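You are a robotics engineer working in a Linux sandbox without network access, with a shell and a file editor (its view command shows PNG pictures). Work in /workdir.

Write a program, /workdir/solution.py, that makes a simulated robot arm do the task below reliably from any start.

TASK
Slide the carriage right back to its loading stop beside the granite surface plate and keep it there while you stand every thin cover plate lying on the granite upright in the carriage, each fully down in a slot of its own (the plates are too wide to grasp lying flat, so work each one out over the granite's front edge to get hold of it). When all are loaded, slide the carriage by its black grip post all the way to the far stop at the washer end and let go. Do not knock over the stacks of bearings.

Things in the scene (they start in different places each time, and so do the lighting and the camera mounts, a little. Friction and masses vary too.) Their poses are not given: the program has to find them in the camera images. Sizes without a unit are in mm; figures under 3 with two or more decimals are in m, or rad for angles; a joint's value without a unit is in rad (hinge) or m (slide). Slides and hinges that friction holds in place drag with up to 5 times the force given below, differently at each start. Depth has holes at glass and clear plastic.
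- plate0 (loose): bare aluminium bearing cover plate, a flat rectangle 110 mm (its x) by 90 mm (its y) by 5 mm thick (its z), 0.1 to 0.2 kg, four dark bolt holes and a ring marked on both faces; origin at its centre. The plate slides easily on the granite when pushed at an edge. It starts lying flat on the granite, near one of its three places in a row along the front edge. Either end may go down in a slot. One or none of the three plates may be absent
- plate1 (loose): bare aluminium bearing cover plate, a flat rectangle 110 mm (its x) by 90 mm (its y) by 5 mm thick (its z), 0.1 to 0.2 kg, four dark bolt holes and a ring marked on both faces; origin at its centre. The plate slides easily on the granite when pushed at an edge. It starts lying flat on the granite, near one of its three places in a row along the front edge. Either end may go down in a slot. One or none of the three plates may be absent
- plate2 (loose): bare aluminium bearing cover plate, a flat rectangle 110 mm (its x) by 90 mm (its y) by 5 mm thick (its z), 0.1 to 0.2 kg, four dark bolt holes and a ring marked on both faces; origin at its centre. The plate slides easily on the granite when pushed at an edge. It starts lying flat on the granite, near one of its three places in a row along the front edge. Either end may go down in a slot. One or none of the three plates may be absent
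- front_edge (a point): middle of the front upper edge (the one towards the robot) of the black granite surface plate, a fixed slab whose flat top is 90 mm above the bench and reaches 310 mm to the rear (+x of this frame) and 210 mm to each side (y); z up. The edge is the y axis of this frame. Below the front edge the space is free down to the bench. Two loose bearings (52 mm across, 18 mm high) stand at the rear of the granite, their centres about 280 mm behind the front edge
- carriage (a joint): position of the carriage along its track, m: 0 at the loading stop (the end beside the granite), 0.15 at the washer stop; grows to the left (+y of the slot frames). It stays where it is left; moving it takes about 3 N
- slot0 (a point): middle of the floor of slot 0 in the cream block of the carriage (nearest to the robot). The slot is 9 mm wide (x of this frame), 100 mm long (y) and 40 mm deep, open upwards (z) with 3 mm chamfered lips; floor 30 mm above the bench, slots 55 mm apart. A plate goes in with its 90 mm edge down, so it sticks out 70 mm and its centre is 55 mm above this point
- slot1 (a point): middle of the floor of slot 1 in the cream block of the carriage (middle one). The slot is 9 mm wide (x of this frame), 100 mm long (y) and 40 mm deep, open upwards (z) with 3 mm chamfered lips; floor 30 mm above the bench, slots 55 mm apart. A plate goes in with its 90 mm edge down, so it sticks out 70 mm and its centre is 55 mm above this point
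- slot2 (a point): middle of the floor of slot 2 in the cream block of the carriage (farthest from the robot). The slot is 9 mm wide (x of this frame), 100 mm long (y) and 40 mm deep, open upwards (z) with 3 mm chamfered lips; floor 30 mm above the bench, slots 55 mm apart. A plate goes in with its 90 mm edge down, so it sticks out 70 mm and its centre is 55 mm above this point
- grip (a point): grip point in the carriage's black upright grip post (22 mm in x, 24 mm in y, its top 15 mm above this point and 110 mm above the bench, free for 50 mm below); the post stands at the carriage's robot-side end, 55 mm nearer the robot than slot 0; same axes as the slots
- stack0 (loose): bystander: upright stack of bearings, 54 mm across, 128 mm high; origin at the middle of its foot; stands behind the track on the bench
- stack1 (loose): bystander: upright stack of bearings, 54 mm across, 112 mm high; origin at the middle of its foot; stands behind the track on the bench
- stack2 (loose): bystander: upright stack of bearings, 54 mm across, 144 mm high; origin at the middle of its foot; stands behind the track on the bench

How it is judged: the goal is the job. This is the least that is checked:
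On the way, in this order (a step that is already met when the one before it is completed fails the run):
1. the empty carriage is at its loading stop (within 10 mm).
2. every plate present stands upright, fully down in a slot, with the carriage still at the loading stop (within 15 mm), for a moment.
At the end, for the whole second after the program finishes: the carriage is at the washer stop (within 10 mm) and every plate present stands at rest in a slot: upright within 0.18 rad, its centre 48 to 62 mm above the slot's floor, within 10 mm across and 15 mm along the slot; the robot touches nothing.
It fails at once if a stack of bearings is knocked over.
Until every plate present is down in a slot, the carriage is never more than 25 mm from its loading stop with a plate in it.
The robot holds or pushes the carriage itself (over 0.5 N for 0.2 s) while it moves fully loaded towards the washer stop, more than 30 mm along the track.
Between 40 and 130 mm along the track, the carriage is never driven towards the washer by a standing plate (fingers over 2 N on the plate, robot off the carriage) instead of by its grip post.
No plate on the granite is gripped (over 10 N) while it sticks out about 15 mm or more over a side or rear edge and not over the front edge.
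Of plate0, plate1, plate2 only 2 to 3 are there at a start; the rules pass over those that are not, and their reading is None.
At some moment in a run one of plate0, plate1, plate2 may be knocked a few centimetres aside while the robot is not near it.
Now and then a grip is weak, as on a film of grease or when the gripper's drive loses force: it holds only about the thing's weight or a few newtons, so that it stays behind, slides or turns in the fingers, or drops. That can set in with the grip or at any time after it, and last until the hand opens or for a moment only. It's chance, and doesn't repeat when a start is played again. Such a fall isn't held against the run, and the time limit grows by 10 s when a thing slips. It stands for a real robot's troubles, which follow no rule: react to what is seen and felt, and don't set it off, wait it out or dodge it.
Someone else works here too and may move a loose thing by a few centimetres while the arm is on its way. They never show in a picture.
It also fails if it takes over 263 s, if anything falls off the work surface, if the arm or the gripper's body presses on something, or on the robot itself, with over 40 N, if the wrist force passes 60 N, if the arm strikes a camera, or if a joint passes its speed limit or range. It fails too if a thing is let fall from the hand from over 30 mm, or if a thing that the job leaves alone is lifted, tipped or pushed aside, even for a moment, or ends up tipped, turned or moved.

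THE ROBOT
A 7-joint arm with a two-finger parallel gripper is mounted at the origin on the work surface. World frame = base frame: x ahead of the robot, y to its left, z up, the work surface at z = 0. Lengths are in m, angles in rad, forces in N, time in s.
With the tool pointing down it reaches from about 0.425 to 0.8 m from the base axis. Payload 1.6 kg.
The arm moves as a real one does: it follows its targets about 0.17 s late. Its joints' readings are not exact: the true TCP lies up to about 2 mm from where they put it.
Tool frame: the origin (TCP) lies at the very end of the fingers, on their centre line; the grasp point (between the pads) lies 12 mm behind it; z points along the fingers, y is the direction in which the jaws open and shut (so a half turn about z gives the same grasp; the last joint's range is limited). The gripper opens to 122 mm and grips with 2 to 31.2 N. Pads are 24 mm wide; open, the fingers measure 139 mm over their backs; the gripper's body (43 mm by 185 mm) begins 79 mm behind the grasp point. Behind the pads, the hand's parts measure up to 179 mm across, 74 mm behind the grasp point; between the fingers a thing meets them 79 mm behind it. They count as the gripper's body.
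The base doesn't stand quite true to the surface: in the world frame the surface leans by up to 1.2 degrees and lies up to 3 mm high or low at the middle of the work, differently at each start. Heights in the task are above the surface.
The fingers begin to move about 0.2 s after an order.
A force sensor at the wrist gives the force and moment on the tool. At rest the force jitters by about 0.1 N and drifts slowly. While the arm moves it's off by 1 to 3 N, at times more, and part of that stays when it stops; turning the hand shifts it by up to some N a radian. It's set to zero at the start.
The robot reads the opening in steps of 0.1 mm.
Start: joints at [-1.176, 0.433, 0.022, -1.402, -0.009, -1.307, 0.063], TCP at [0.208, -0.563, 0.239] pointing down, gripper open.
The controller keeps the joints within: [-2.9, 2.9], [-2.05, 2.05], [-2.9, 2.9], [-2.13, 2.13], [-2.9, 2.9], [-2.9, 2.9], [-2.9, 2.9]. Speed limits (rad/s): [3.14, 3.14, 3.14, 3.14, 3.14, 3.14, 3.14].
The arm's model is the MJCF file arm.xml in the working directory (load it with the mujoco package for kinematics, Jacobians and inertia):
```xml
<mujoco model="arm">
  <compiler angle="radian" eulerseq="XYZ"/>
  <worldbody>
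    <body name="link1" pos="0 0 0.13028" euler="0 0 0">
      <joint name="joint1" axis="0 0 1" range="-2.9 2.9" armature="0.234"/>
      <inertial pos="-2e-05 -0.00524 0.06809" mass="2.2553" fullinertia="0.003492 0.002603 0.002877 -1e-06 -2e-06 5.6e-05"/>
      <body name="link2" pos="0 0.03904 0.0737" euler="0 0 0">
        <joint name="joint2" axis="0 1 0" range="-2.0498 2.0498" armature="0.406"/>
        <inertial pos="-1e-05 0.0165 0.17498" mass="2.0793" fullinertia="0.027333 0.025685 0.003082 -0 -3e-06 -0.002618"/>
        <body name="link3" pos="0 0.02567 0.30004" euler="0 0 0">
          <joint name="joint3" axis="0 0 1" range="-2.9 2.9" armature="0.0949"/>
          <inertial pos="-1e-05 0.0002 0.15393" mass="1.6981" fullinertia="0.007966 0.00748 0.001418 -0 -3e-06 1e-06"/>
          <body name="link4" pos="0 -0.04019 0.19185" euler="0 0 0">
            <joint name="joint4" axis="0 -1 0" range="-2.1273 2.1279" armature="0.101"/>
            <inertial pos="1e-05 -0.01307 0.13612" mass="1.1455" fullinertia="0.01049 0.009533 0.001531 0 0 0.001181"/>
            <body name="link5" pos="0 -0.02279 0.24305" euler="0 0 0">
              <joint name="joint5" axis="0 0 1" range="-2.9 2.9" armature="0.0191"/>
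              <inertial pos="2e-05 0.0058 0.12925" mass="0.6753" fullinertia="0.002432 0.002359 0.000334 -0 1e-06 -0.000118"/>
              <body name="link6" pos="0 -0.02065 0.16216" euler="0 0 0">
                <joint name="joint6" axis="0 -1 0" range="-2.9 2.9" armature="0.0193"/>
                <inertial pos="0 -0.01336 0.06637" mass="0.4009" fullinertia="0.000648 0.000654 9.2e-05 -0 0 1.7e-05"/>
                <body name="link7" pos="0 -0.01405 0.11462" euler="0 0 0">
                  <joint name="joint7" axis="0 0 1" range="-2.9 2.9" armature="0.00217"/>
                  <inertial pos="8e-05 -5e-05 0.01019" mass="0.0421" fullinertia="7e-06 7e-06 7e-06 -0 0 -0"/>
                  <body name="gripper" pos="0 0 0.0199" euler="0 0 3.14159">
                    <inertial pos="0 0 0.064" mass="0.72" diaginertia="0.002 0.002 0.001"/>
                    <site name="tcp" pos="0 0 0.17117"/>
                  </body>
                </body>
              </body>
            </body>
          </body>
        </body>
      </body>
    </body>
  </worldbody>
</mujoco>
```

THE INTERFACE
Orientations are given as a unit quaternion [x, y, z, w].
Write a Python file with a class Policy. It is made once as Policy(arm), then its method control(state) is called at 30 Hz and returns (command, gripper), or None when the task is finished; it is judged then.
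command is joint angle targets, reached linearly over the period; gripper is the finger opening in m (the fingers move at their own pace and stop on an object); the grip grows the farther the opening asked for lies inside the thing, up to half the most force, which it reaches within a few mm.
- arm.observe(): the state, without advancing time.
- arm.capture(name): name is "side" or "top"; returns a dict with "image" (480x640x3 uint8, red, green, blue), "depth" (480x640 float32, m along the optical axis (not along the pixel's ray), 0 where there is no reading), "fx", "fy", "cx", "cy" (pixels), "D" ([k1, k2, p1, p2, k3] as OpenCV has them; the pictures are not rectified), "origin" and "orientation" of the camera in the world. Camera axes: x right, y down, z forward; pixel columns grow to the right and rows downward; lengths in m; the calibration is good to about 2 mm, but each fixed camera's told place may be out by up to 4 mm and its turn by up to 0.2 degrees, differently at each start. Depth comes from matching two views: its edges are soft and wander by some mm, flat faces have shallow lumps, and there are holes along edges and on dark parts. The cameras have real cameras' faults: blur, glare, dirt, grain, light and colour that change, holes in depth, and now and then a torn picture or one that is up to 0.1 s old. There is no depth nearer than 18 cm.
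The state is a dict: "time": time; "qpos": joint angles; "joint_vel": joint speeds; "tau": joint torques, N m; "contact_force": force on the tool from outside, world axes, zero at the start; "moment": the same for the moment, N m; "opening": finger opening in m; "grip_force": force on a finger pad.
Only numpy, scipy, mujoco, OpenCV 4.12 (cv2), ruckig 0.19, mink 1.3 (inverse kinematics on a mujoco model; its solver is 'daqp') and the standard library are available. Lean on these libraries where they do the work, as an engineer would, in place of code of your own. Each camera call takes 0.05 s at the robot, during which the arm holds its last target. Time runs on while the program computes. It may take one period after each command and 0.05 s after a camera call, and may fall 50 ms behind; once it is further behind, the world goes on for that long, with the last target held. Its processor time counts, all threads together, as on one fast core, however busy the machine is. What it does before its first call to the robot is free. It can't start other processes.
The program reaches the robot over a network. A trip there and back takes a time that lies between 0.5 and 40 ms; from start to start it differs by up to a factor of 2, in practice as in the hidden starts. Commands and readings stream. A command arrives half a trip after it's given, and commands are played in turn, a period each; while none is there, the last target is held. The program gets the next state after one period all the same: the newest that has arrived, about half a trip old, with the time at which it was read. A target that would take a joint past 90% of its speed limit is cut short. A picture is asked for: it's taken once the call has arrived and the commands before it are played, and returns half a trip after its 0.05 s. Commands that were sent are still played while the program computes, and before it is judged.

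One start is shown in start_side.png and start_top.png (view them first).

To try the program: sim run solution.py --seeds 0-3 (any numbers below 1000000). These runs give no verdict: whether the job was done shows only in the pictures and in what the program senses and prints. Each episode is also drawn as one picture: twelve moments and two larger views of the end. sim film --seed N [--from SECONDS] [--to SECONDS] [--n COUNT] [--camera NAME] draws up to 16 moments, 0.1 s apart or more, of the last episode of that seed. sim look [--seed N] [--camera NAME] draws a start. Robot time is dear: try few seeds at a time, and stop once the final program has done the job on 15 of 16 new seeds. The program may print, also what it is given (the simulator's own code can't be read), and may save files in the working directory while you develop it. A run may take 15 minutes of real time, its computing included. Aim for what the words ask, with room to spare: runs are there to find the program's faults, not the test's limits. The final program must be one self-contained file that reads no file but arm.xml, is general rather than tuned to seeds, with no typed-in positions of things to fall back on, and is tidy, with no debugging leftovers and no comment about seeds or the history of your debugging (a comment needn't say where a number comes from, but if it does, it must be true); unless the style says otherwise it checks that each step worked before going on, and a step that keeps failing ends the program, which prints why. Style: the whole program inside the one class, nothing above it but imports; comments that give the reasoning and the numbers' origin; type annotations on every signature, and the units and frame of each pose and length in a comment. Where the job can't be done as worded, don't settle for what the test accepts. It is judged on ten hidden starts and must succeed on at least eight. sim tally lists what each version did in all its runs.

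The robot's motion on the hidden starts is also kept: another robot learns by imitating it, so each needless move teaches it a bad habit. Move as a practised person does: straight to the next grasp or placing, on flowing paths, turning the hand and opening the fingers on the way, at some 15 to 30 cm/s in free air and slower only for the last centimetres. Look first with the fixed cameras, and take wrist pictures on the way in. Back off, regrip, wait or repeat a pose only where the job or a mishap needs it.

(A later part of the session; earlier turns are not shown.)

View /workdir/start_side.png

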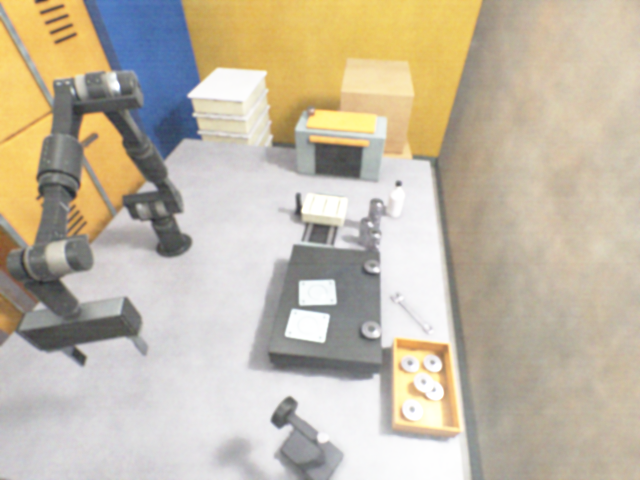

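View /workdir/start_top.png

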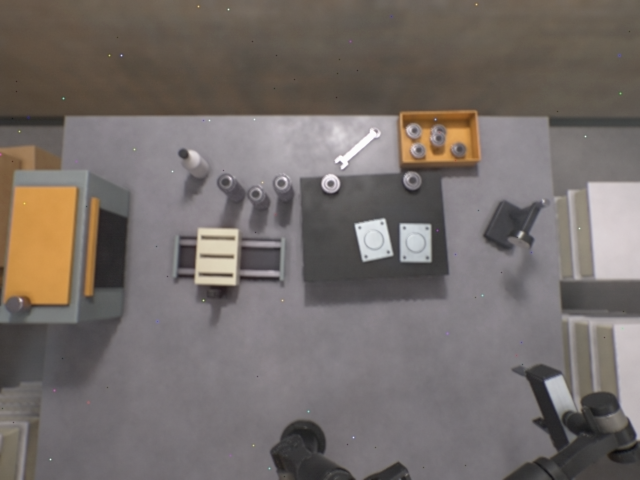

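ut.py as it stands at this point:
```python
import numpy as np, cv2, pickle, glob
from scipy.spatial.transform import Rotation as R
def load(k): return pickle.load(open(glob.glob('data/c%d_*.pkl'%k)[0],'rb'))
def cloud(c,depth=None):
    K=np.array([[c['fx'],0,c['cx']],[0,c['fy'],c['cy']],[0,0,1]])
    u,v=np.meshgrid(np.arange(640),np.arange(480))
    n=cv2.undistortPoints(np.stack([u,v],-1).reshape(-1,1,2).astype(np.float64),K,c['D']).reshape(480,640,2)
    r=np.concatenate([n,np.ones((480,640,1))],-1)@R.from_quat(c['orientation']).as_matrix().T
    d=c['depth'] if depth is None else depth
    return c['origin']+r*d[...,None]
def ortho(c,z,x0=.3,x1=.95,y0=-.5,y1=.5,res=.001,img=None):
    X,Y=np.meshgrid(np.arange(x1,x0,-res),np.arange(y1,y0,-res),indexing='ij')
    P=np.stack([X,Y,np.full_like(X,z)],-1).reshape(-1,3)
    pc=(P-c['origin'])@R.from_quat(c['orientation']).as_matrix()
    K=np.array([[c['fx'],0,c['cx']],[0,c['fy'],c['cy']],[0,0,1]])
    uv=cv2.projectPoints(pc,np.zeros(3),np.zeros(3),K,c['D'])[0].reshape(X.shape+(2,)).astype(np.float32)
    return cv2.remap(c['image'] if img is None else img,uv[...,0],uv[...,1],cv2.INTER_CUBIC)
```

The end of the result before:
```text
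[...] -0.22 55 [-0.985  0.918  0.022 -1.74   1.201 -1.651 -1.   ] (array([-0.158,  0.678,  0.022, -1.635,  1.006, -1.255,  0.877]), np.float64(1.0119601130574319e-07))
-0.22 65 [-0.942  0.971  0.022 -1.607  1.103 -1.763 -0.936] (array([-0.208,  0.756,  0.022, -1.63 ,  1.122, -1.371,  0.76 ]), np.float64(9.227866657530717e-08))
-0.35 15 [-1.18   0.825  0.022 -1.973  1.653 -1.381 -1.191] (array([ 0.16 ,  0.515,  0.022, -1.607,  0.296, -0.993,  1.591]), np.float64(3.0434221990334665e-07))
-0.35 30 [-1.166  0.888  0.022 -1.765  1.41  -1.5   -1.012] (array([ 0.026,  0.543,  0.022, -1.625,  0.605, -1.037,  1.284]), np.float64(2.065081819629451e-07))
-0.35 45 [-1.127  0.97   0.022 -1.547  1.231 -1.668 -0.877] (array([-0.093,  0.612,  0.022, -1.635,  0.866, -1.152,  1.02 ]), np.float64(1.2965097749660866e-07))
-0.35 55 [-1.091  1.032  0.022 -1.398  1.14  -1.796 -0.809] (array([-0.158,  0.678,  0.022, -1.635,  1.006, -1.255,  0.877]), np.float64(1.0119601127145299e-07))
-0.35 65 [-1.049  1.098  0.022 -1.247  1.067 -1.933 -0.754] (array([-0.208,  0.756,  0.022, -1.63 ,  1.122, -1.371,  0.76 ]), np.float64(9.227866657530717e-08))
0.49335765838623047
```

```bash
cd /workdir; cat > an1.py <<'E'
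from ut import *
np.set_printoptions(precision=4,suppress=True,linewidth=150)
for k in range(10):
    d=load(k)
    for n in('top','side'):
        c=d[n][0]; P=cloud(c)[c['depth']>0]
        s=(P[:,0]>.15)&(P[:,0]<.9)&(abs(P[:,1])<.55)&(abs(P[:,2])<.03); Q=P[s]; A=np.c_[Q[:,0]-.55,Q[:,1],np.ones(len(Q))]
        w=np.ones(len(Q),bool)
        for t in(.012,.008,.005,.005):
            f=np.linalg.lstsq(A[w],Q[w,2],rcond=None)[0]; w=abs(A@f-Q[:,2])<t
        sd=(A@f-Q[:,2])[w].std()
        h=P[:,2]-np.c_[P[:,0]-.55,P[:,1],np.ones(len(P))]@f
        g=(P[:,0]>.69)&(P[:,0]<.75)&(P[:,1]<-.05)&(P[:,1]>-.38)
        print(k,n,f,'sd %.4f gran %.4f'%(sd,np.median(h[g])),[round(float(np.abs(x['image'].astype(int)-c['image']).mean()),1) for x in d[n][1:]], np.std((d[n][1]['depth']-c['depth'])[(abs(d[n][1]['depth']-c['depth'])<.02)]).round(4))
ims=[]
for k in (0,5,6,8):
    c=load(k)['top'][0];P=cloud(c); z=np.where(c['depth']>0,P[...,2],-1).astype(np.float32)
    zz=cv2.applyColorMap(np.clip((z+.02)/.14*255,0,255).astype(np.uint8),cv2.COLORMAP_TURBO)
    ims.append(np.vstack([ortho(c,.07,.42,.7,.02,.44,.0009)[...,::-1],ortho(c,.07,.42,.7,.02,.44,.0009,zz),ortho(load(k)['side'][0],.07,.42,.7,.02,.44,.0009)[...,::-1]]))
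cv2.imwrite('a.png',np.hstack(ims))
E
python an1.py
```

View /workdir/a.png

```text
0 top [-0.      0.0121  0.0015] sd 0.0024 gran 0.0898 [0.4, 0.3, 4.2] 0.0061
0 side [-0.0027  0.0131  0.0049] sd 0.0024 gran 0.0901 [0.7, 13.1, 15.4] 0.0069
1 top [-0.0175  0.0028 -0.0001] sd 0.0025 gran 0.0899 [0.4, 1.8, 0.4] 0.0056
1 side [-0.0182 -0.0016  0.0002] sd 0.0024 gran 0.0893 [16.9, 17.7, 1.8] 0.0062
2 top [ 0.0207  0.0037 -0.0058] sd 0.0025 gran 0.0904 [3.4, 3.4, 3.5] 0.0059
2 side [ 0.0205  0.0026 -0.0065] sd 0.0023 gran 0.0896 [1.3, 1.3, 8.6] 0.0063
3 top [-0.0121 -0.0041  0.0024] sd 0.0025 gran 0.0889 [4.1, 6.8, 3.8] 0.0063
3 side [-0.0125 -0.0006  0.0045] sd 0.0024 gran 0.0895 [3.0, 2.8, 2.2] 0.007
4 top [-0.0002  0.0176 -0.0019] sd 0.0025 gran 0.0900 [2.5, 2.5, 2.5] 0.0061
4 side [ 0.0012  0.0186 -0.0013] sd 0.0024 gran 0.0896 [1.0, 1.1, 1.0] 0.0067
5 top [0.0069 0.0134 0.0038] sd 0.0025 gran 0.0888 [5.5, 5.3, 7.1] 0.0062
5 side [ 0.008   0.0152 -0.0015] sd 0.0024 gran 0.0895 [14.8, 11.5, 4.5] 0.007
6 top [-0.0123 -0.0074  0.0019] sd 0.0025 gran 0.0897 [5.6, 6.4, 5.5] 0.0062
6 side [-0.0144 -0.0038 -0.0012] sd 0.0024 gran 0.0901 [9.3, 2.4, 10.9] 0.007
7 top [-0.0067 -0.0013  0.002 ] sd 0.0025 gran 0.0890 [5.9, 9.8, 5.9] 0.0053
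7 side [-0.0078 -0.0031 -0.0021] sd 0.0024 gran 0.0898 [12.5, 0.6, 0.6] 0.006
8 top [ 0.0119  0.0153 -0.0013] sd 0.0025 gran 0.0899 [1.1, 1.1, 1.2] 0.0061
8 side [0.0098 0.0155 0.0024] sd 0.0024 gran 0.0899 [2.6, 4.5, 4.2] 0.0068
9 top [-0.0131  0.0001  0.0013] sd 0.0025 gran 0.0901 [5.4, 6.6, 5.8] 0.0053
9 side [-0.0116  0.0022  0.0058] sd 0.0024 gran 0.0896 [4.4, 18.2, 9.8] 0.0058
```

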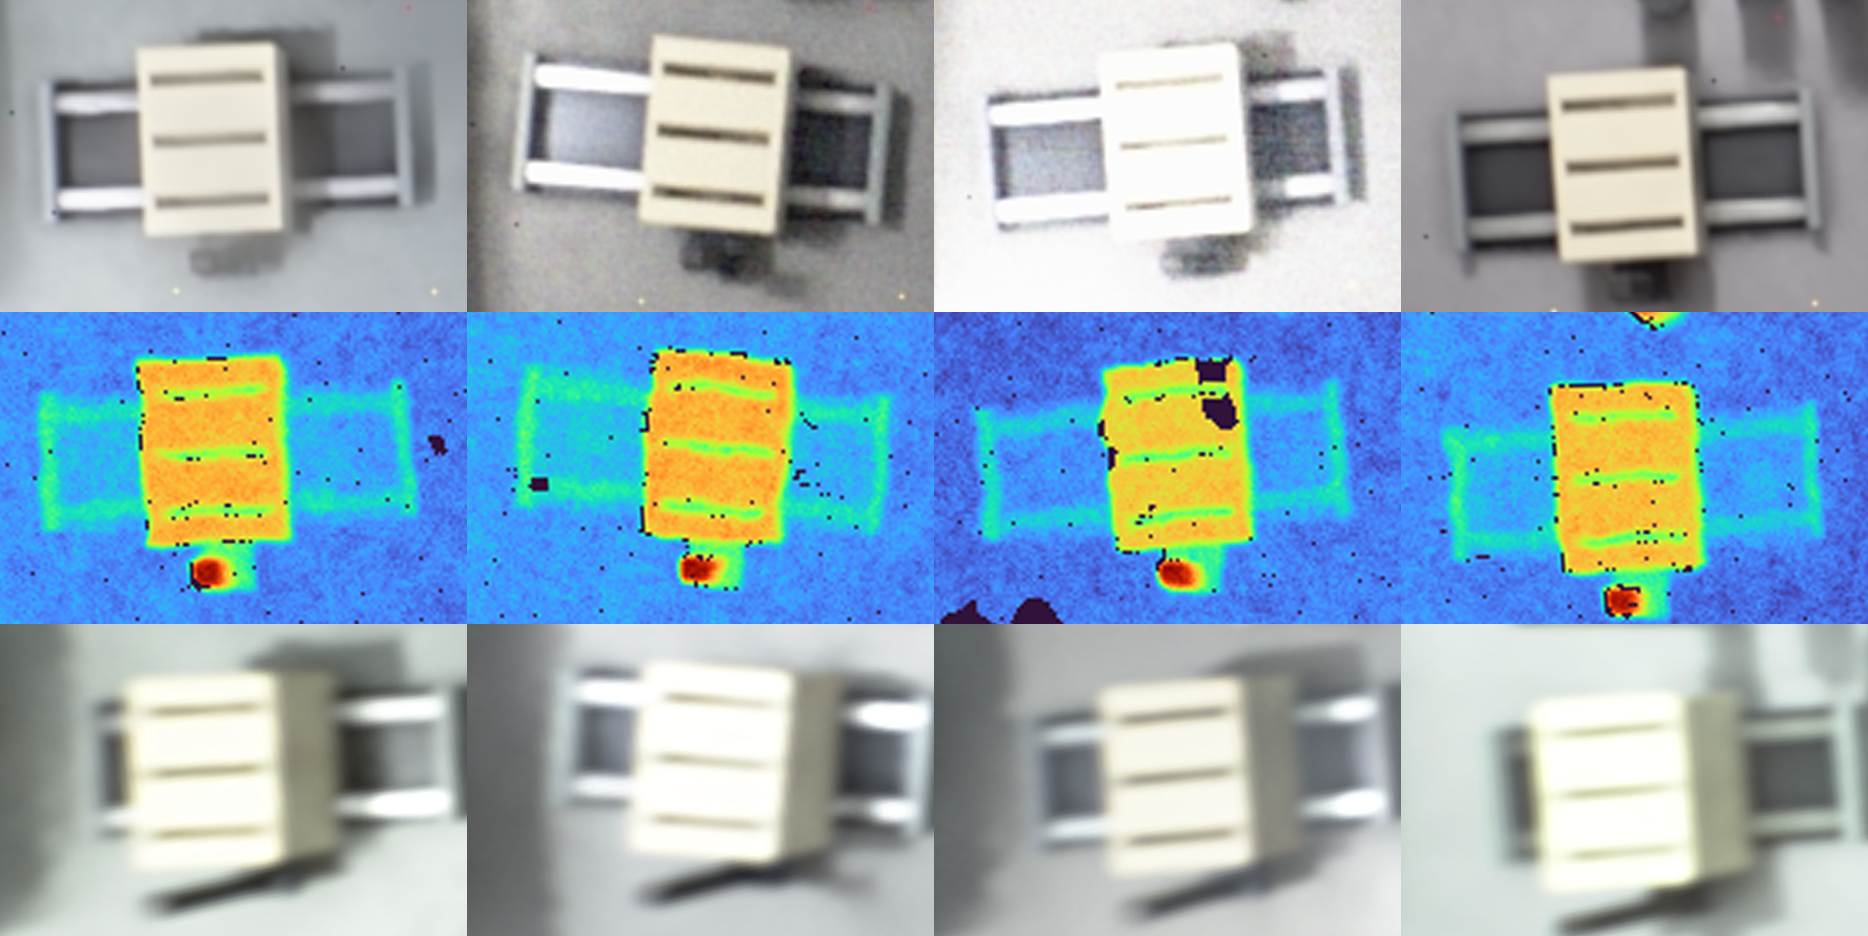

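```bash
cd /workdir; cat > p_head.py <<'E'
from typing import Any, Callable, Generator, Optional

import cv2
import mink
import mujoco
import numpy as np
from scipy import ndimage, optimize
from scipy.spatial.transform import Rotation


class Policy:
    GRANITE_TOP = 0.090
    GRANITE_HALF = (0.155, 0.210)
    PLATE_HALF = (0.055, 0.045)
    PLATE_THICK = 0.005
    BLOCK_TOP = 0.070
    SLOT_PITCH = 0.055
    def __init__(self, arm):
        self.arm=arm; self.rays={}; self.eyes={}
E
cat > p_vis.py <<'E'

    # ------------------------------------------------------------------ seeing

    @staticmethod
    def _flat(x: float, y: float, yaw: float = 0.0, z: float = 0.0) -> np.ndarray:
        """The 4x4 pose of a level frame at x, y, z (m), turned by yaw (rad), in its parent frame."""
        c, s = np.cos(yaw), np.sin(yaw)
        return np.array([[c, -s, 0, x], [s, c, 0, y], [0, 0, 1, z], [0, 0, 0, 1.0]])

    @staticmethod
    def _yaw(pose: np.ndarray) -> float:
        """Heading (rad) of a pose's x axis in its parent frame."""
        return float(np.arctan2(pose[1, 0], pose[0, 0]))

    def _look(self, name: str, frames: int = 1) -> dict:
        """Take a view; the median of several frames removes grain and a torn picture."""
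        shots = [self.arm.capture(name) for _ in range(frames)]
        shot = shots[0]
        lens = np.array([[shot["fx"], 0, shot["cx"]], [0, shot["fy"], shot["cy"]], [0, 0, 1]])
        # Blue is the last channel to burn out on the cream block, and as good as any on the metal.
        shade = np.sort([s["image"][..., 2] for s in shots], axis=0)[frames // 2]
        depth = np.sort([s["depth"] for s in shots], axis=0)[frames // 2]
        depth = np.where(depth > 0, depth, np.float32("nan"))
        if name not in self.rays:
            size = depth.shape[::-1]
            xy = cv2.initInverseRectificationMap(lens, shot["D"], None, np.eye(3), size, cv2.CV_32FC1)
            self.rays[name] = np.dstack([*xy, np.ones_like(depth)])
            mount = np.eye(4)  # camera in the world, as told
            mount[:3, :3] = Rotation.from_quat(shot["orientation"]).as_matrix()
            mount[:3, 3] = shot["origin"]
            self.benches[name] = self._fit_bench(self.rays[name] * depth[..., None], mount)
            self.eyes[name] = np.linalg.inv(self.benches[name]) @ mount
        eye = self.eyes[name]  # camera in the bench frame
        height = depth * (self.rays[name] @ eye[2, :3].astype(np.float32)) + np.float32(eye[2, 3])
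        return {"name": name, "lens": lens, "warp": shot["D"], "depth": depth, "height": height,
                "shade": cv2.medianBlur(shade, 3).astype(np.float32) if frames == 0 else shade.astype(np.float32)}

    def _fit_bench(self, cloud: np.ndarray, mount: np.ndarray) -> np.ndarray:
        """The bench frame in the world, from a camera's points (m, camera frame) and its world pose."""
        points = cloud[::3, ::3].reshape(-1, 3) @ mount[:3, :3].T + mount[:3, 3]
        # Within the arm's reach, a lean of 1.2 degrees keeps the bench within 30 mm of z = 0.
        points = points[(points[:, 0] > 0.15) & (np.hypot(*points[:, :2].T) < 0.95) & (abs(points[:, 2]) < 0.03)]
        terms = np.c_[points[:, :2], np.ones(len(points))]
        keep = np.ones(len(points), bool)
        for band in (0.012, 0.008, 0.005, 0.005):  # m; the last is twice the depth noise
            plane = np.linalg.lstsq(terms[keep], points[keep, 2], rcond=None)[0]
            keep = abs(terms @ plane - points[:, 2]) < band
        bench = self._flat(0, 0, 0, plane[2])
        bench[:3, :3] = Rotation.from_rotvec([plane[1], -plane[0], 0]).as_matrix()
        return bench

    def _rectify(self, view: dict, pose: np.ndarray, half: tuple[float, float],
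                 step: float) -> tuple[np.ndarray, np.ndarray]:
        """Shade and height (m above the bench, NaN if unknown) seen through a grid of points.

        The grid lies in the xy plane of pose (bench frame), centred on it, reaches half (m) each
        way and has a pitch of step (m); rows run along x, columns along y.
        """
        rows, cols = (round(h / step) for h in half)
        grid = np.array([[0, step, -rows * step], [step, 0, -cols * step], [0, 0, 0], [0, 0, 1]])
        to_camera = (np.linalg.inv(self.eyes[view["name"]]) @ pose @ grid)[:3]
        u, v = cv2.initUndistortRectifyMap(view["lens"], view["warp"], None, np.linalg.inv(to_camera),
                                           (2 * cols + 1, 2 * rows + 1), cv2.CV_32FC1)
        return (cv2.remap(view["shade"], u, v, cv2.INTER_CUBIC),
                cv2.remap(view["height"], u, v, cv2.INTER_NEAREST))

    def _fit_edges(self, view: dict, pose: np.ndarray, half: tuple[float, float], rows: tuple[float, ...],
                   signal: Callable[[np.ndarray, np.ndarray], np.ndarray]) -> tuple[np.ndarray, float]:
        """Refine pose (bench frame) so that rectangles lie on the edges where signal falls outwards.

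        The rectangles have half sizes half (m) and centres at x = rows (m) in that pose. signal maps
        shade and height to a picture, NaN where it is not to be trusted. Also returns the share of
        the outline that was found in place.
        """
        mm, reach, strip = 0.001, 7, 5  # grid pitch (m); search range and half strip length (cells)
        extent = (max(rows) + half[0] + 0.012, half[1] + 0.012)
        across = np.arange(-reach, reach + 1)
        found = 0.0
        for _ in range(2):
            picture = signal(*self._rectify(view, pose, extent, mm))
            middle = np.array(picture.shape) // 2
            terms, shifts, weights = [], [], []
            for axis in (0, 1):
                slope = np.gradient(cv2.blur(picture, (3, 3)), axis=axis)
                spots = np.arange(strip, half[1 - axis] / mm - strip + 1, 2 * strip)
                spots = np.r_[-spots, spots] if len(spots) else np.zeros(1)
                width = min(strip, int(half[1 - axis] / mm / 2))
                for row, side, spot in ((r, s, p) for r in rows for s in (-1, 1) for p in spots):
                    normal = np.eye(2)[axis] * side
                    point = np.array([row / mm, 0]) + normal * half[axis] / mm + np.eye(2)[1 - axis] * spot
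                    cell = np.round(point).astype(int)
                    at = cell + middle
                    patch = np.moveaxis(slope, axis, 0)[at[axis] + side * across,
                                                        at[1 - axis] - width:at[1 - axis] + width + 1]
                    fall = np.nan_to_num(-side * patch.mean(axis=1), nan=np.inf)
                    peak = fall.max()
                    seen = 0 < peak < np.inf and 0 < fall.argmax() < 2 * reach
                    top = np.clip(fall - 0.6 * peak, 0, None) if seen else np.ones(len(across))
                    terms.append([*normal, point[0] * normal[1] - point[1] * normal[0], 1])
                    shifts.append(top @ across / top.sum() + normal @ (cell - point))
                    weights.append(peak if seen else 0.0)
            terms, shifts, weights = np.array(terms), np.array(shifts), np.array(weights)
            if np.count_nonzero(weights) < 8:
                return pose, 0.0
            weights = np.clip(weights / np.median(weights[weights > 0]), 0, 1) ** 2
            # Unknowns: x, y, turn, and the amount by which glare and blur swell the outline.
            fit = optimize.least_squares(lambda p: weights * (terms @ p - shifts), np.zeros(4),
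                                         lambda p: weights[:, None] * terms, loss="soft_l1", x_scale="jac").x
            pose = pose @ self._flat(fit[0] * mm, fit[1] * mm, fit[2])
            found = float(np.mean((weights > 0.1) & (abs(terms @ fit - shifts) < 2.5)))
        return pose, found

    def _find_slab(self, view: dict, top: float, size: tuple[float, float]) -> Optional[np.ndarray]:
        """Rough pose (bench frame) of the level face at height top (m) that measures size (m, x by y)."""
        step, reach = 0.003, 0.9  # m; the grid covers all that the arm can reach ahead of it
        _, height = self._rectify(view, self._flat(reach / 2, 0, 0, top), (reach / 2, reach), step)
        level = (abs(height - top) < 0.009).astype(np.uint8)
        level = cv2.morphologyEx(level, cv2.MORPH_OPEN, np.ones((2, 2), np.uint8))
        level = cv2.morphologyEx(level, cv2.MORPH_CLOSE, np.ones((7, 7), np.uint8))
        level = cv2.morphologyEx(level, cv2.MORPH_OPEN, np.ones((9, 9), np.uint8))
        best, misfit = None, 0.05
        for outline in cv2.findContours(level, cv2.RETR_EXTERNAL, cv2.CHAIN_APPROX_SIMPLE)[0]:
            corners = cv2.boxPoints(cv2.minAreaRect(outline))[:, ::-1] * step - (0, reach)
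            ahead, aside = sorted(np.diff(corners[:3], axis=0), key=lambda e: abs(e[1]) / (np.hypot(*e) + 1e-9))
            error = abs(np.hypot(*ahead) - size[0]) + abs(np.hypot(*aside) - size[1])
            if error < misfit:
                best, misfit = self._flat(*corners.mean(axis=0), np.arctan(ahead[1] / ahead[0]), top), error
        return best

    def _fit_granite(self, view: dict, rough: np.ndarray) -> tuple[np.ndarray, float]:
        """Pose of the middle of the granite's top (bench frame) from its outline in depth."""
        def solid(shade: np.ndarray, height: np.ndarray) -> np.ndarray:
            known = np.isfinite(height)
            level = np.clip(np.nan_to_num(height), self.GRANITE_TOP - 0.04, self.GRANITE_TOP)
            return cv2.blur(level * known, (7, 7)) / np.maximum(cv2.blur(np.float32(known), (7, 7)), 1e-3)
        return self._fit_edges(view, rough, self.GRANITE_HALF, (0.0,), solid)

    def _fit_slots(self, view: dict, rough: np.ndarray) -> tuple[np.ndarray, float]:
        """Pose of the mouth of the middle slot (bench frame) from the three dark lines on the block."""
        def dark(shade: np.ndarray, height: np.ndarray) -> np.ndarray:
            return np.where(height > self.BLOCK_TOP + 0.02, np.float32("nan"), -shade)
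        return self._fit_edges(view, rough, (0.005, 0.050), (-self.SLOT_PITCH, 0.0, self.SLOT_PITCH), dark)

    def _find_plates(self, view: dict, centre: np.ndarray, half: tuple[float, float]) -> list[np.ndarray]:
        """Poses (bench frame) of the plates lying on the granite within half (m) of the pose centre."""
        step = 0.003
        shade, height = self._rectify(view, centre, half, step)
        level = abs(height - self.GRANITE_TOP - 0.003) < 0.010
        hidden = height > self.GRANITE_TOP + 0.013
        stone = np.percentile(shade[level], 25) if level.any() else 0.0
        metal = max(np.percentile(shade[level], 95) if level.any() else 0.0, stone + 40)
        # +1 for bright metal at the granite's height, -1 for stone or a drop, 0 where the view is blocked.
        vote = np.clip(4 * (shade - stone) / (metal - stone) - 2, -1, 1)
        vote = np.float32(np.where(hidden, 0, np.where(height < self.GRANITE_TOP - 0.02, -1, vote)))
        x, y = np.mgrid[-27:28, -27:28] * step
        yaws = np.radians(np.arange(-90, 90, 6))
        scores = []
        for yaw in yaws:
            out = np.maximum(abs(x * np.cos(yaw) + y * np.sin(yaw)) - self.PLATE_HALF[0],
                             abs(y * np.cos(yaw) - x * np.sin(yaw)) - self.PLATE_HALF[1])
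            face, rim = out < 0, (out > 0.002) & (out < 0.010)
            scores.append(cv2.filter2D(vote, -1, np.float32(0.6 * face / face.sum() - 0.4 * rim / rim.sum())))
        scores = np.array(scores)

        def bright(shade: np.ndarray, height: np.ndarray) -> np.ndarray:
            return np.where(abs(height - self.GRANITE_TOP) > 0.02, np.float32("nan"), shade)

        plates = []
        rows, cols = np.indices(vote.shape)
        while scores.max() > 0.55:
            turn, row, col = np.unravel_index(scores.argmax(), scores.shape)
            offset = (np.array([row, col]) - np.array(vote.shape) // 2) * step
            pose, found = self._fit_edges(view, centre @ self._flat(*offset, yaws[turn]), self.PLATE_HALF,
                                          (0.0,), bright)
            self.dbg=(scores.max(),found)
            if found > 0.35:
                plates.append(pose)
                self.dbgs.append(self.dbg)
            # Two plates cannot have their centres nearer than a plate's width.
            scores[:, np.hypot(rows - row, cols - col) * step < 0.08] = 0
        return plates
E
cat > an2.py <<'E'
from ut import *
import time
exec(open('p_head.py').read()+open('p_vis.py').read())
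np.set_printoptions(precision=1,suppress=True,linewidth=170)
class Arm:
    def __init__(s,d): s.d=d; s.i=0
    def capture(s,n): s.i+=1; return s.d[n][s.i%4]
def f(p): return np.array([p[0,3]*1e3,p[1,3]*1e3,np.degrees(Policy._yaw(p))])
for k in range(10):
    P=Policy(Arm(load(k))); P.benches={}
    t=time.time(); v=P._look('top',3); t1=time.time()-t; s=P._look('side',3)
    t=time.time()
    g0=P._find_slab(v,.09,(.31,.42)); c0=P._find_slab(v,.07,(.165,.12))
    g,q=P._fit_granite(v,g0); gs,qs=P._fit_granite(s,g)
    c,cq=P._fit_slots(v,c0); cs,csq=P._fit_slots(s,c); t2=time.time()-t
    print(k,'gran',f(g),f(g0)-f(g),f(gs)-f(g),round(q,2),round(qs,2),'car',f(c),f(c0)-f(c),f(cs)-f(c),round(cq,2),round(csq,2))
    cen=g@P._flat(-.04,0,0,.003); P.dbgs=[]
    t=time.time();a=sorted(P._find_plates(v,cen,(.2,.25)),key=lambda p:p[1,3]);t3=time.time()-t
    b=sorted(P._find_plates(P._look('side'),cen,(.2,.25)),key=lambda p:p[1,3])
    print('    ',len(a),len(b),[f(y)-f(x) for x,y in zip(a,b)],(np.array(P.dbgs)*100).astype(int).tolist(),np.array([t1,t2,t3])*1e3)
    print('    ',[f(np.linalg.inv(g@P._flat(-.155,0))@x) for x in a])
    _,h=P._rectify(v,c@P._flat(0,0,0,-.04),(.03,.25),.001); pr=np.nanmedian(h,axis=0); ix=np.where(pr>.018)[0]-250; print('     track',ix.min(),ix[ix<245].max(),pr[ix.min()+250+6]*1e3)
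E
python an2.py
```

```text
0 gran [ 661.  -235.8   -4.4] [2.5 2.8 0.2] [-5.1 -4.1  0.1] 0.91 0.77 car [574.2 251.4   2.6] [3.5 1.2 0.1] [-5.3 -0.9  0.4] 1.0 0.92
     2 2 [array([12.9, -1.4, 89.2]), array([11.6, -3.3, 90.3])] [[95, 100], [92, 100], [65, 69], [64, 66]] [113.1  82.5  66.3]
     [array([ 107.1, -116.1,   -1.8]), array([114.4,  -3.4,  -7.6])]
     track -173 165 24.060131
1 gran [ 650.7 -182.9    4. ] [2.8 2.7 0. ] [ 5.5 -5.8 -0. ] 0.92 0.57 car [557.  244.   -0.9] [4.  0.5 0.9] [ 4.8 -5.4 -0.2] 1.0 0.89
     2 2 [array([ 2.7, -8. , -0.1]), array([ 3. , -7.8,  0.1])] [[96, 100], [91, 100], [90, 100], [90, 100]] [82.5 73.6 64.9]
     [array([ 108.8, -121.4,    1.1]), array([103.6,   1. ,  -5.3])]
     track -250 155 90.06822
2 gran [ 647.6 -227.1    0.8] [ 3.4  3.6 -0.8] [ 0.7  2.4 -0.2] 0.87 0.68 car [558.4 197.3  -3.8] [ 1.5 -0.6 -0.1] [ 1.2 -3.9  0.1] 1.0 0.95
     3 3 [array([-0.2,  4.3, -0.5]), array([ 0. ,  3.8, -0.5]), array([ 0.4,  3.3, -0.4])] [[95, 100], [94, 100], [93, 100], [93, 100], [90, 100], [88, 100]] [80.6 83.4 72.2]
     [array([ 112. , -120.8,    0.6]), array([105.3,   0.6,  -4.6]), array([101.8, 119.2,  10.5])]
     track -250 199 90.415955
3 gran [ 658.8 -228.    -4.2] [2.2 2.8 0.3] [ 2.9 -1.2  0.2] 0.92 0.72 car [572.5 245.9  -4. ] [4.3 2.7 1.7] [-1.   0.2  0.6] 1.0 0.91
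     3 3 [array([1.6, 0.8, 0. ]), array([0.7, 0.7, 0.2]), array([0.4, 0.5, 0.3])] [[93, 100], [92, 100], [87, 100], [91, 100], [91, 100], [83, 100]] [90.5 75.4 67.7]
     [array([ 115.7, -117.7,   -2.8]), array([105.9,   1.8,  -0.3]), array([117.3, 120.5,   2.8])]
     track -250 145 0.50985813
4 gran [ 659.2 -210.7   -2.1] [2.1 2.5 0.4] [ 1.6 -1.   0.5] 0.9 0.72 car [556.8 205.3  -5.3] [3.  1.4 0.9] [-1.6 -4.4  0.4] 1.0 0.89
     2 0 [] [[95, 100], [94, 100]] [82.3 75.  73.4]
     [array([105.5,   2.5,   7.9]), array([105. , 117.3, -10. ])]
     track -250 189 90.583206
5 gran [ 654.2 -232.5   -3.7] [ 1.9  3.2 -0.1] [ 0.7 -0.3 -0.1] 0.85 0.71 car [578.8 217.7  -5. ] [ 1.7 -1.7  5. ] [-1.6 -3.6  0.4] 1.0 0.95
     3 3 [array([-0.6,  3.6,  0.1]), array([-18.8,   7.7,  91.4]), array([-18.4,   4.3, -90.2])] [[94, 100], [93, 100], [92, 100], [89, 100], [68, 63], [64, 66]] [80.7 83.6 77.3]
     [array([ 102.2, -117.3,   -7.2]), array([105.9,   0.6,  -8.1]), array([117.6, 118.5,   3. ])]
     track -250 188 89.436295
6 gran [ 666.8 -216.6    2.5] [ 1.4  3.4 -0. ] [-6.7  0.3 -0. ] 0.94 0.71 car [571.1 224.1   4.5] [ 5.1  1.6 -1.9] [0. 0. 0.] 1.0 0.0
     3 3 [array([-8.1,  3. ,  0.5]), array([  8.5,   6. , -90. ]), array([ 7.9,  0.6, 90.8])] [[96, 100], [96, 100], [94, 100], [74, 100], [60, 63], [57, 63]] [81.6 65.3 68.6]
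     [array([  95.6, -117.5,    5.5]), array([95.5,  2.8,  6.7]), array([102.6, 119.7, -10. ])]
     track -250 189 86.49146
7 gran [ 650.7 -193.9    2.5] [3.4 4.4 0.1] [ 0.2 -3.6 -0.1] 0.81 0.68 car [578.1 206.8  -1.7] [0.9 3.2 1.7] [-1.4  0.9  0.4] 1.0 0.94
     3 3 [array([-1.5, -1.5,  0.2]), array([-1.5, -0.9, -0. ]), array([-1.9, -1.6,  0.4])] [[94, 100], [92, 100], [91, 100], [92, 100], [90, 100], [83, 100]] [75.  73.  75.1]
     [array([  98.3, -118.7,   -5.6]), array([100. ,  -2.5,   3.5]), array([101.9, 117.8,  -1.9])]
     track -250 184 94.60628
8 gran [ 655.9 -211.    -2.2] [2.8 3.1 0.3] [-0.6 -0.2 -0.1] 0.91 0.69 car [552.9 241.3   3.8] [ 2.6 -0.5 -1.2] [-1.9  1.5  0.9] 1.0 0.91
     3 3 [array([-2.1,  3.7,  0.1]), array([-2.3,  3.1, -0.2]), array([-2.3,  2.6, -0. ])] [[94, 100], [93, 100], [89, 100], [93, 100], [91, 100], [89, 100]] [79.4 78.5 68.1]
     [array([ 113.8, -119.1,   -5.3]), array([102.1,  -0.9,  11. ]), array([119.1, 119.5,   1.1])]
     track -250 168 88.39512
9 gran [ 654.8 -227.1   -1. ] [ 1.9  3.3 -0.1] [ 3.2  0.2 -0.1] 0.95 0.72 car [578.8 213.2  -1.9] [3.2 2.8 1.9] [ 4.8 -6.5  0.1] 1.0 0.95
     3 3 [array([ 2. ,  3.7, -0.3]), array([ 2.6,  2.9, -0.3]), array([ 3.5,  1.9, -0.5])] [[94, 100], [92, 100], [91, 100], [93, 100], [91, 100], [90, 100]] [86.4 70.5 70.7]
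     [array([ 110.5, -121.2,   -1.5]), array([95.4,  2.3,  8.1]), array([ 95.9, 115.9,   6.8])]
     track -250 191 90.2313
```

```bash
cd /workdir; python - <<'E'
from ut import *
ims=[np.vstack([ortho(load(k)['side'][j],.0925,.48,.72,-.45,.02,.001)[...,::-1] for j in(0,1)]) for k in (0,4,5,6,1,3,7,9)]
cv2.imwrite('a.png',np.vstack([np.hstack(ims[:4]),np.hstack(ims[4:])]))
E
```

View /workdir/a.png

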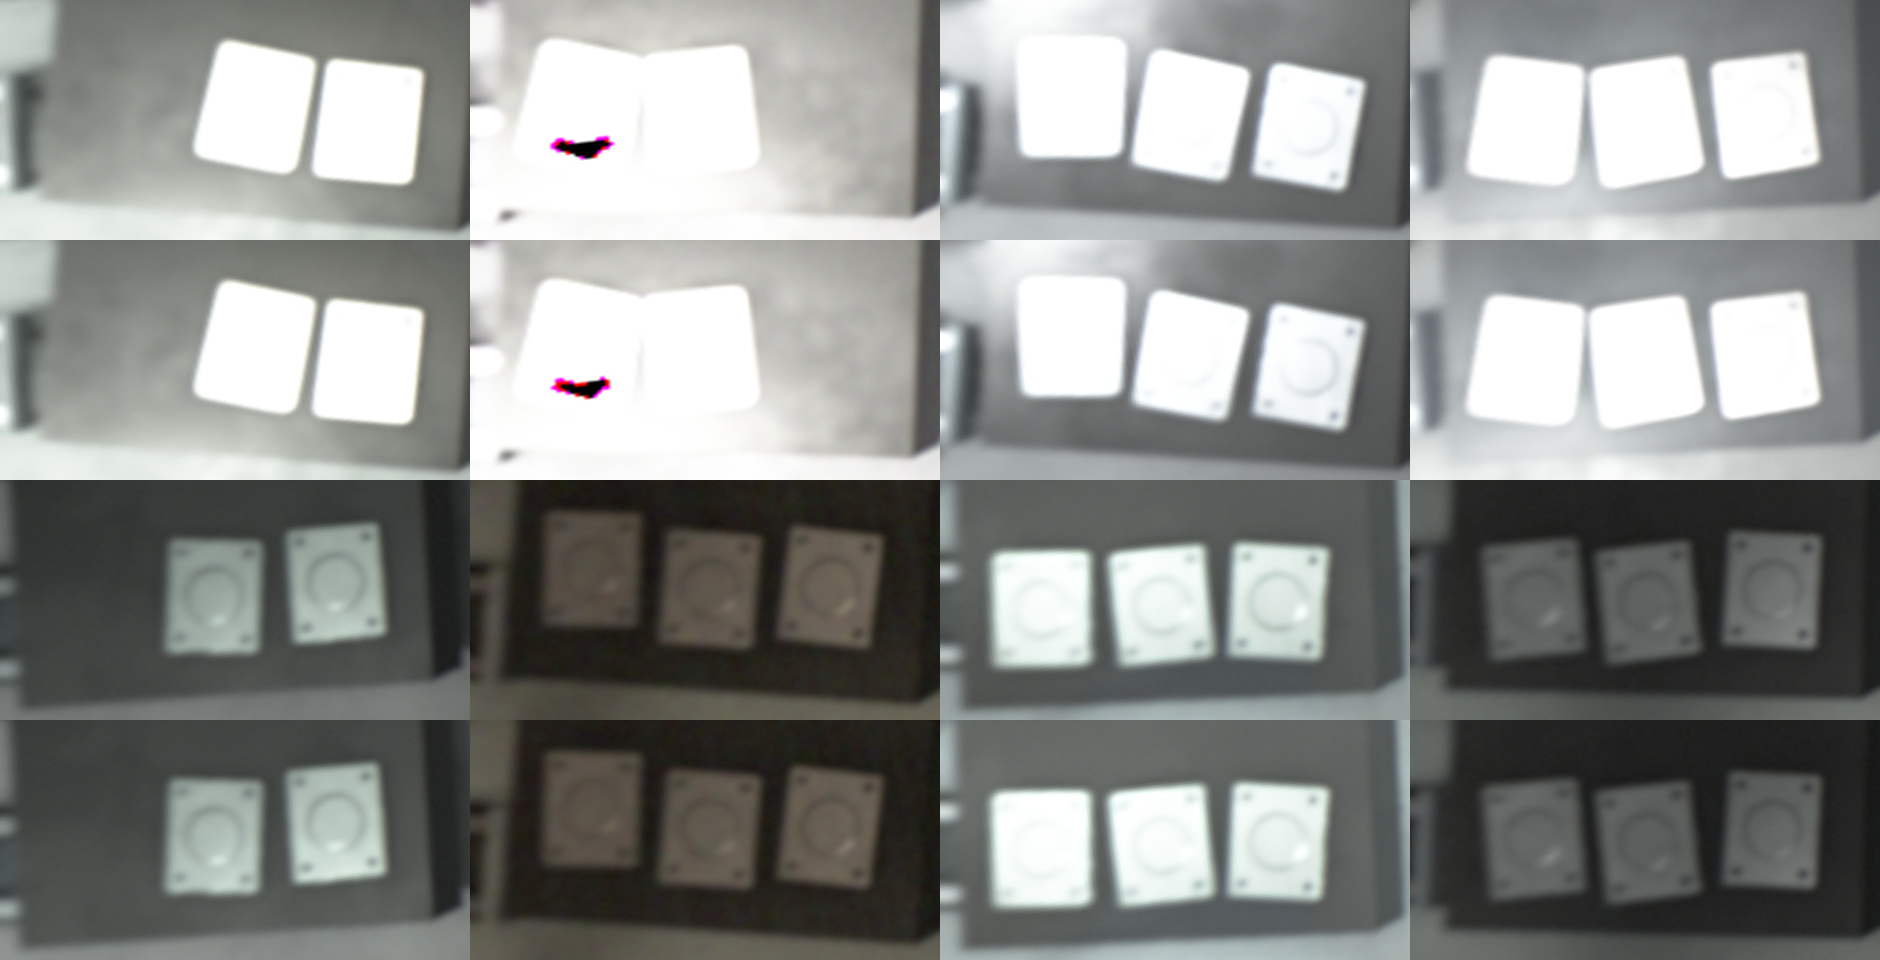

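```bash
cd /workdir; cat > exp1.txt <<'E'

    def setup(self):
        self.model=mujoco.MjModel.from_xml_path('arm.xml'); self.kin=mink.Configuration(self.model)
        self.reach=mink.FrameTask('tcp','site',1,.3,lm_damping=.01)
        self.posture=mink.PostureTask(self.model,np.array([0,0,.02,0,0,0,0])+1e-4); self.posture.set_target(np.zeros(7))
        self.limits=[mink.ConfigurationLimit(self.model)]
        self.benches={}; self.log=[]; self.dbgs=[]; self.views=[]; self.tag=''
    def fk(self,q):
        self.kin.update(q); return np.linalg.inv(self.benches['top'])@self.kin.get_transform_frame_to_world('tcp','site').as_matrix()
    def ik(self,T,q):
        self.kin.update(q); self.reach.set_target(mink.SE3.from_matrix(self.benches['top']@T))
        for i in range(40):
            v=mink.solve_ik(self.kin,[self.reach,self.posture],1,'daqp',1e-5,limits=self.limits); m=abs(v).max()
            self.kin.integrate_inplace(v*min(1,.3/(m+1e-12)),1)
            if m<1e-4: break
        return self.kin.q.copy()
    def hand(self,fr,p,z,y):
        T=np.eye(4); T[:3,:3]=np.c_[np.cross(y,z),y,z]; T[:3,3]=p; return fr@T
    def go(self,legs,watch=None):
        qs=[self.q]; ts=[0]; op=[self.op]; A=self.fk(self.q)
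        for T,v,o in legs:
            rv=Rotation.from_matrix(A[:3,:3].T@T[:3,:3]).as_rotvec(); d=np.linalg.norm(T[:3,3]-A[:3,3])
            n=1 if np.linalg.norm(rv)>.3 else int(d/.025)+1
            for i in range(1,n+1):
                B=A.copy(); B[:3,3]+=(T-A)[:3,3]*i/n; B[:3,:3]=A[:3,:3]@Rotation.from_rotvec(rv*i/n).as_matrix()
                q=self.ik(B,qs[-1]); ts.append(ts[-1]+max(d/n/v,abs(q-qs[-1]).max()/1.3,1e-3)); qs.append(q); op.append(o)
            A=T
        t=np.arange(-6,int(ts[-1]*30)+8)/30
        Q=np.array([np.interp(t,ts,c) for c in np.array(qs).T]).T
        w=np.hanning(15)[1:-1]; Q=ndimage.convolve1d(Q,w/w.sum(),axis=0,mode='nearest')
        for ti,q in zip(t,Q):
            self.op=op[min(max(np.searchsorted(ts,ti),1),len(op)-1)]
            if watch and watch(): return True
            self.q=q; yield
        return False
    def wait(self,s):
        for i in range(int(s*30)): yield
    def snap(self):
        self.views.append((self.st['time'],self.tag,self.arm.capture('top'),self.arm.capture('side')))
    def control(self,st):
        self.st=st
        if not hasattr(self,'gen'):
            self.setup(); self.q=st['qpos'].copy(); self.op=.12; self.gen=self.job()
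        try: next(self.gen)
        except StopIteration:
            import pickle; pickle.dump((self.log,self.views,self.benches),open('exp.pkl','wb')); return None
        self.log.append(dict(st,cmd=self.q.copy(),tc=self.fk(self.q),tm=self.fk(st['qpos']),op=self.op,tag=self.tag))
        return self.q,self.op
    def job(self):
        v=self._look('top',3)
        g,_=self._fit_granite(v,self._find_slab(v,.09,(.31,.42))); c,_=self._fit_slots(v,self._find_slab(v,.07,(.165,.12)))
        pl=sorted(self._find_plates(v,g@self._flat(-.04,0,0,.003),(.2,.25)),key=lambda p:-p[1,3])
        e=g@self._flat(-.155,0); D=[0,0,-1]; Y=[0,-1,0]
        F=lambda: self.st['contact_force']
        self.tag='topost'
        yield from self.go([(self.hand(c,[-.11,-.1,.15],D,Y),.3,.06),(self.hand(c,[-.11,0,.07],D,Y),.25,.06),(self.hand(c,[-.11,0,.013],D,Y),.1,.06)])
        yield from self.wait(.6); self.tag='grip'; self.op=0; yield from self.wait(1.2)
        self.tag='slide'; f0=F().copy()
        yield from self.go([(self.hand(c,[-.11,-.06,.013],D,Y),.1,0),(self.hand(c,[-.11,-.13,.013],D,Y),.015,0)],lambda: F()[1]-f0[1]>22)
        yield from self.wait(.5); self.tag='rel'
        T=self.fk(self.st['qpos']); yield from self.go([(T,.1,0)]); self.op=.055; yield from self.wait(.8)
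        p=pl[0]; self.tag='toplate'
        yield from self.go([(self._flat(0,0,0,.07)@T,.2,.055),(self.hand(p,[.08,.08,.06],D,Y),.3,.05)])
        self.snap(); c,_=self._fit_slots(self._look('top'),self._find_slab(self._look('top'),.07,(.165,.12)) ) if 0 else (c@self._flat(0,(np.linalg.inv(c)@T)[1,3]),0)
        yield from self.go([(self.hand(p,[.08,0,.03],D,Y),.2,.05),(self.hand(p,[.08,0,.010],D,Y),.1,.05)])
        yield from self.wait(.5); f0=F().copy(); self.tag='touch'
        yield from self.go([(self.hand(p,[.08,0,-.012],D,Y),.01,.05)],lambda: F()[2]-f0[2]>4)
        z=self.fk(self.st['qpos'])[2,3]; print('touch',z)
        yield from self.wait(.6); self.tag='push'
        y=(np.linalg.inv(e)@p)[1,3]
        yield from self.go([(self.hand(p,[.08,0,z+.0015-p[2,3]],D,Y),.05,.05),(self.hand(p,[.05,0,z+.0015-p[2,3]],D,Y),.08,.05),(self.hand(e,[.11-.040+.012,y,z+.0015-.09],D,Y),.08,.05)])
        yield from self.wait(.4); print('pushend',(np.linalg.inv(e)@self.fk(self.st['qpos']))[:3,3]); self.snap()
        ps=np.radians(60); th=np.radians(8)
        def grasp(p,back,up=0):
            fr=p@self._flat(.055,0); Rm=np.eye(4); Rm[:3,:3]=Rotation.from_rotvec([0,th,0]).as_matrix(); zz=np.array([np.cos(ps),np.sin(ps),0])
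            return self._flat(0,0,0,up)@self.hand(fr@Rm,np.array([-.092,0,0])+zz*(.012-back),zz,[0,0,-1])
        p=e@self._flat(.015,y,0,.0025); self.tag='swing'
        yield from self.go([(self.hand(e,[.085,y,.04],D,Y),.2,.055),(grasp(p,.09,.05),.3,.055),(grasp(p,.075),.2,.055)])
        self.snap(); pp=self._find_plates(self._look('top'),p,(.12,.12)); print([(np.linalg.inv(e)@x)[:3,3] for x in pp],self.dbgs)
        p=min(pp,key=lambda x:np.linalg.norm(x[:3,3]-p[:3,3])); self.tag='in'
        yield from self.go([(grasp(p,0),.1,.055)]); yield from self.wait(.3); self.snap(); self.tag='close'; self.op=0; yield from self.wait(1.2); self.snap()
        zz=np.array([0,np.sin(ps),-np.cos(ps)])
        ins=lambda h: self.hand(c,np.array([0,0,h-.04+.092])+.012*zz,zz,[-1,0,0])
        self.tag='carry'
        yield from self.go([(grasp(p,0,.05),.15,0),(self._flat(0,-.1)@ins(.11),.25,0),(ins(.08),.2,0),(ins(.05),.1,0)])
        yield from self.wait(.4); self.snap(); f0=F().copy(); self.tag='ins'
        yield from self.go([(ins(-.008),.02,0)],lambda: np.linalg.norm(F()-f0)>8)
        yield from self.wait(.5); self.snap(); self.op=.03; self.tag='open'; yield from self.wait(.8)
        yield from self.go([(ins(.06),.15,.03)]); yield from self.wait(.3); self.snap()
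E
cat p_head.py p_vis.py exp1.txt > exp1.py; sim run exp1.py --seeds 2; ls pics
```

```text
seed 2: stopped at 21.81 s: joint 7 passed its speed limit (21.81 s, 0.17 s of it while the program computed)
  peaks (forces smoothed over 0.04 s; joint_speed as a share of its limit): {'wrist_N': 51.71, 'joint_speed': 1.65}
  printed:
    touch 0.08620001255640955
    pushend [ 0.09231438  0.1187733  -0.00339062]
seed 2 drawn, picture: /workdir/pics/film_11_2.png
1 run
film_11_2.png
```

View /workdir/pics/film_11_2.png

```bash
cd /workdir; sim film --seed 2 --from 18 --to 21.8 --n 12; python -c "import matplotlib; print(1)"
```

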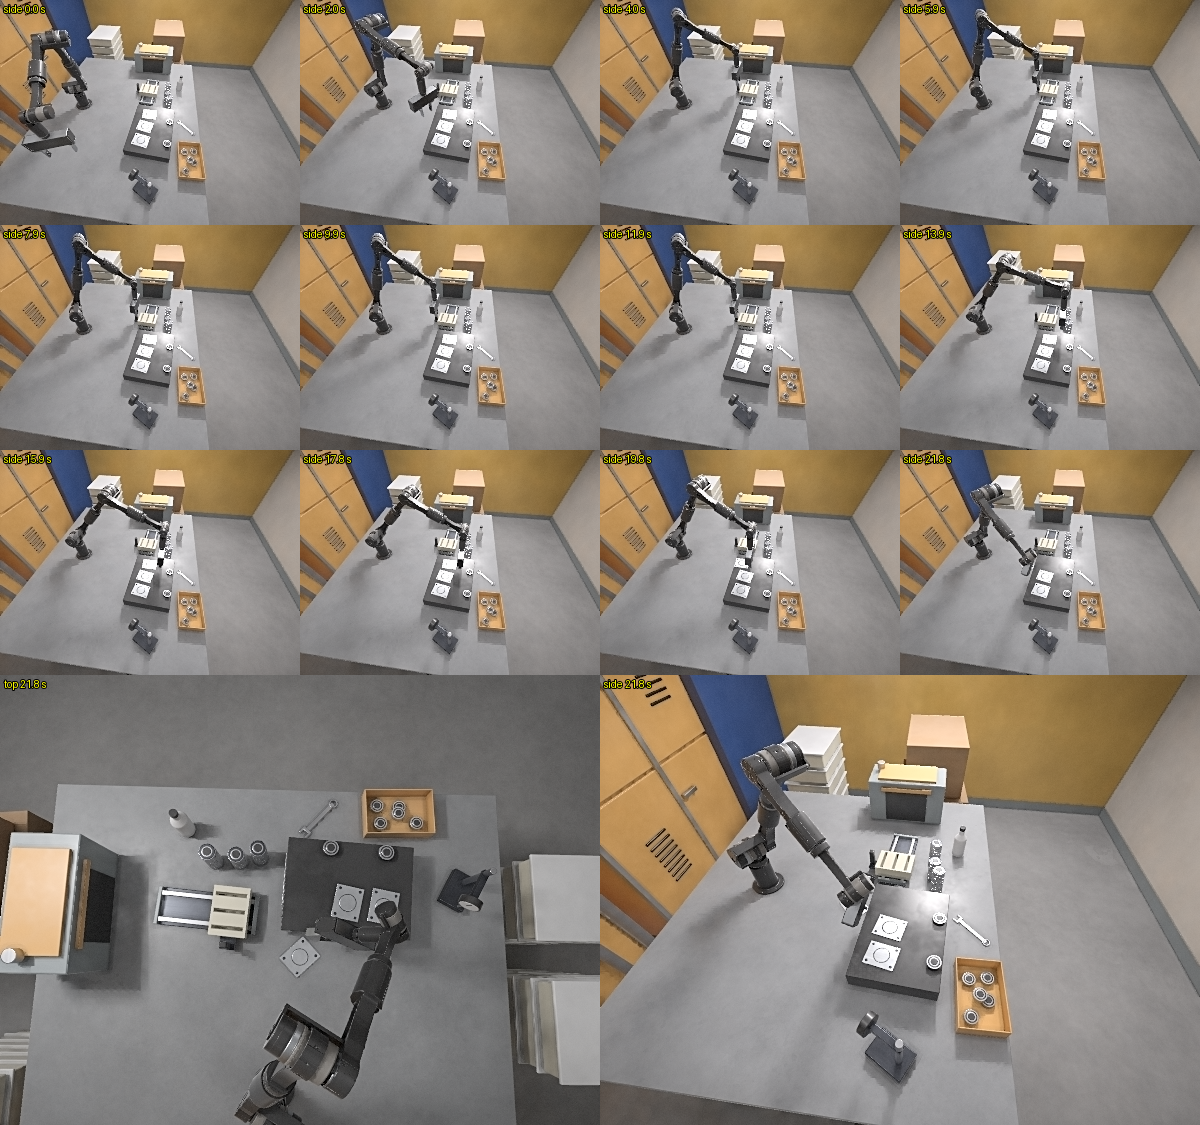

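```text
picture: /workdir/pics/part_0_2.png
Traceback (most recent call last):
  File "<string>", line 1, in <module>
    import matplotlib; print(1)
    ^^^^^^^^^^^^^^^^^
ModuleNotFoundError: No module named 'matplotlib'
```

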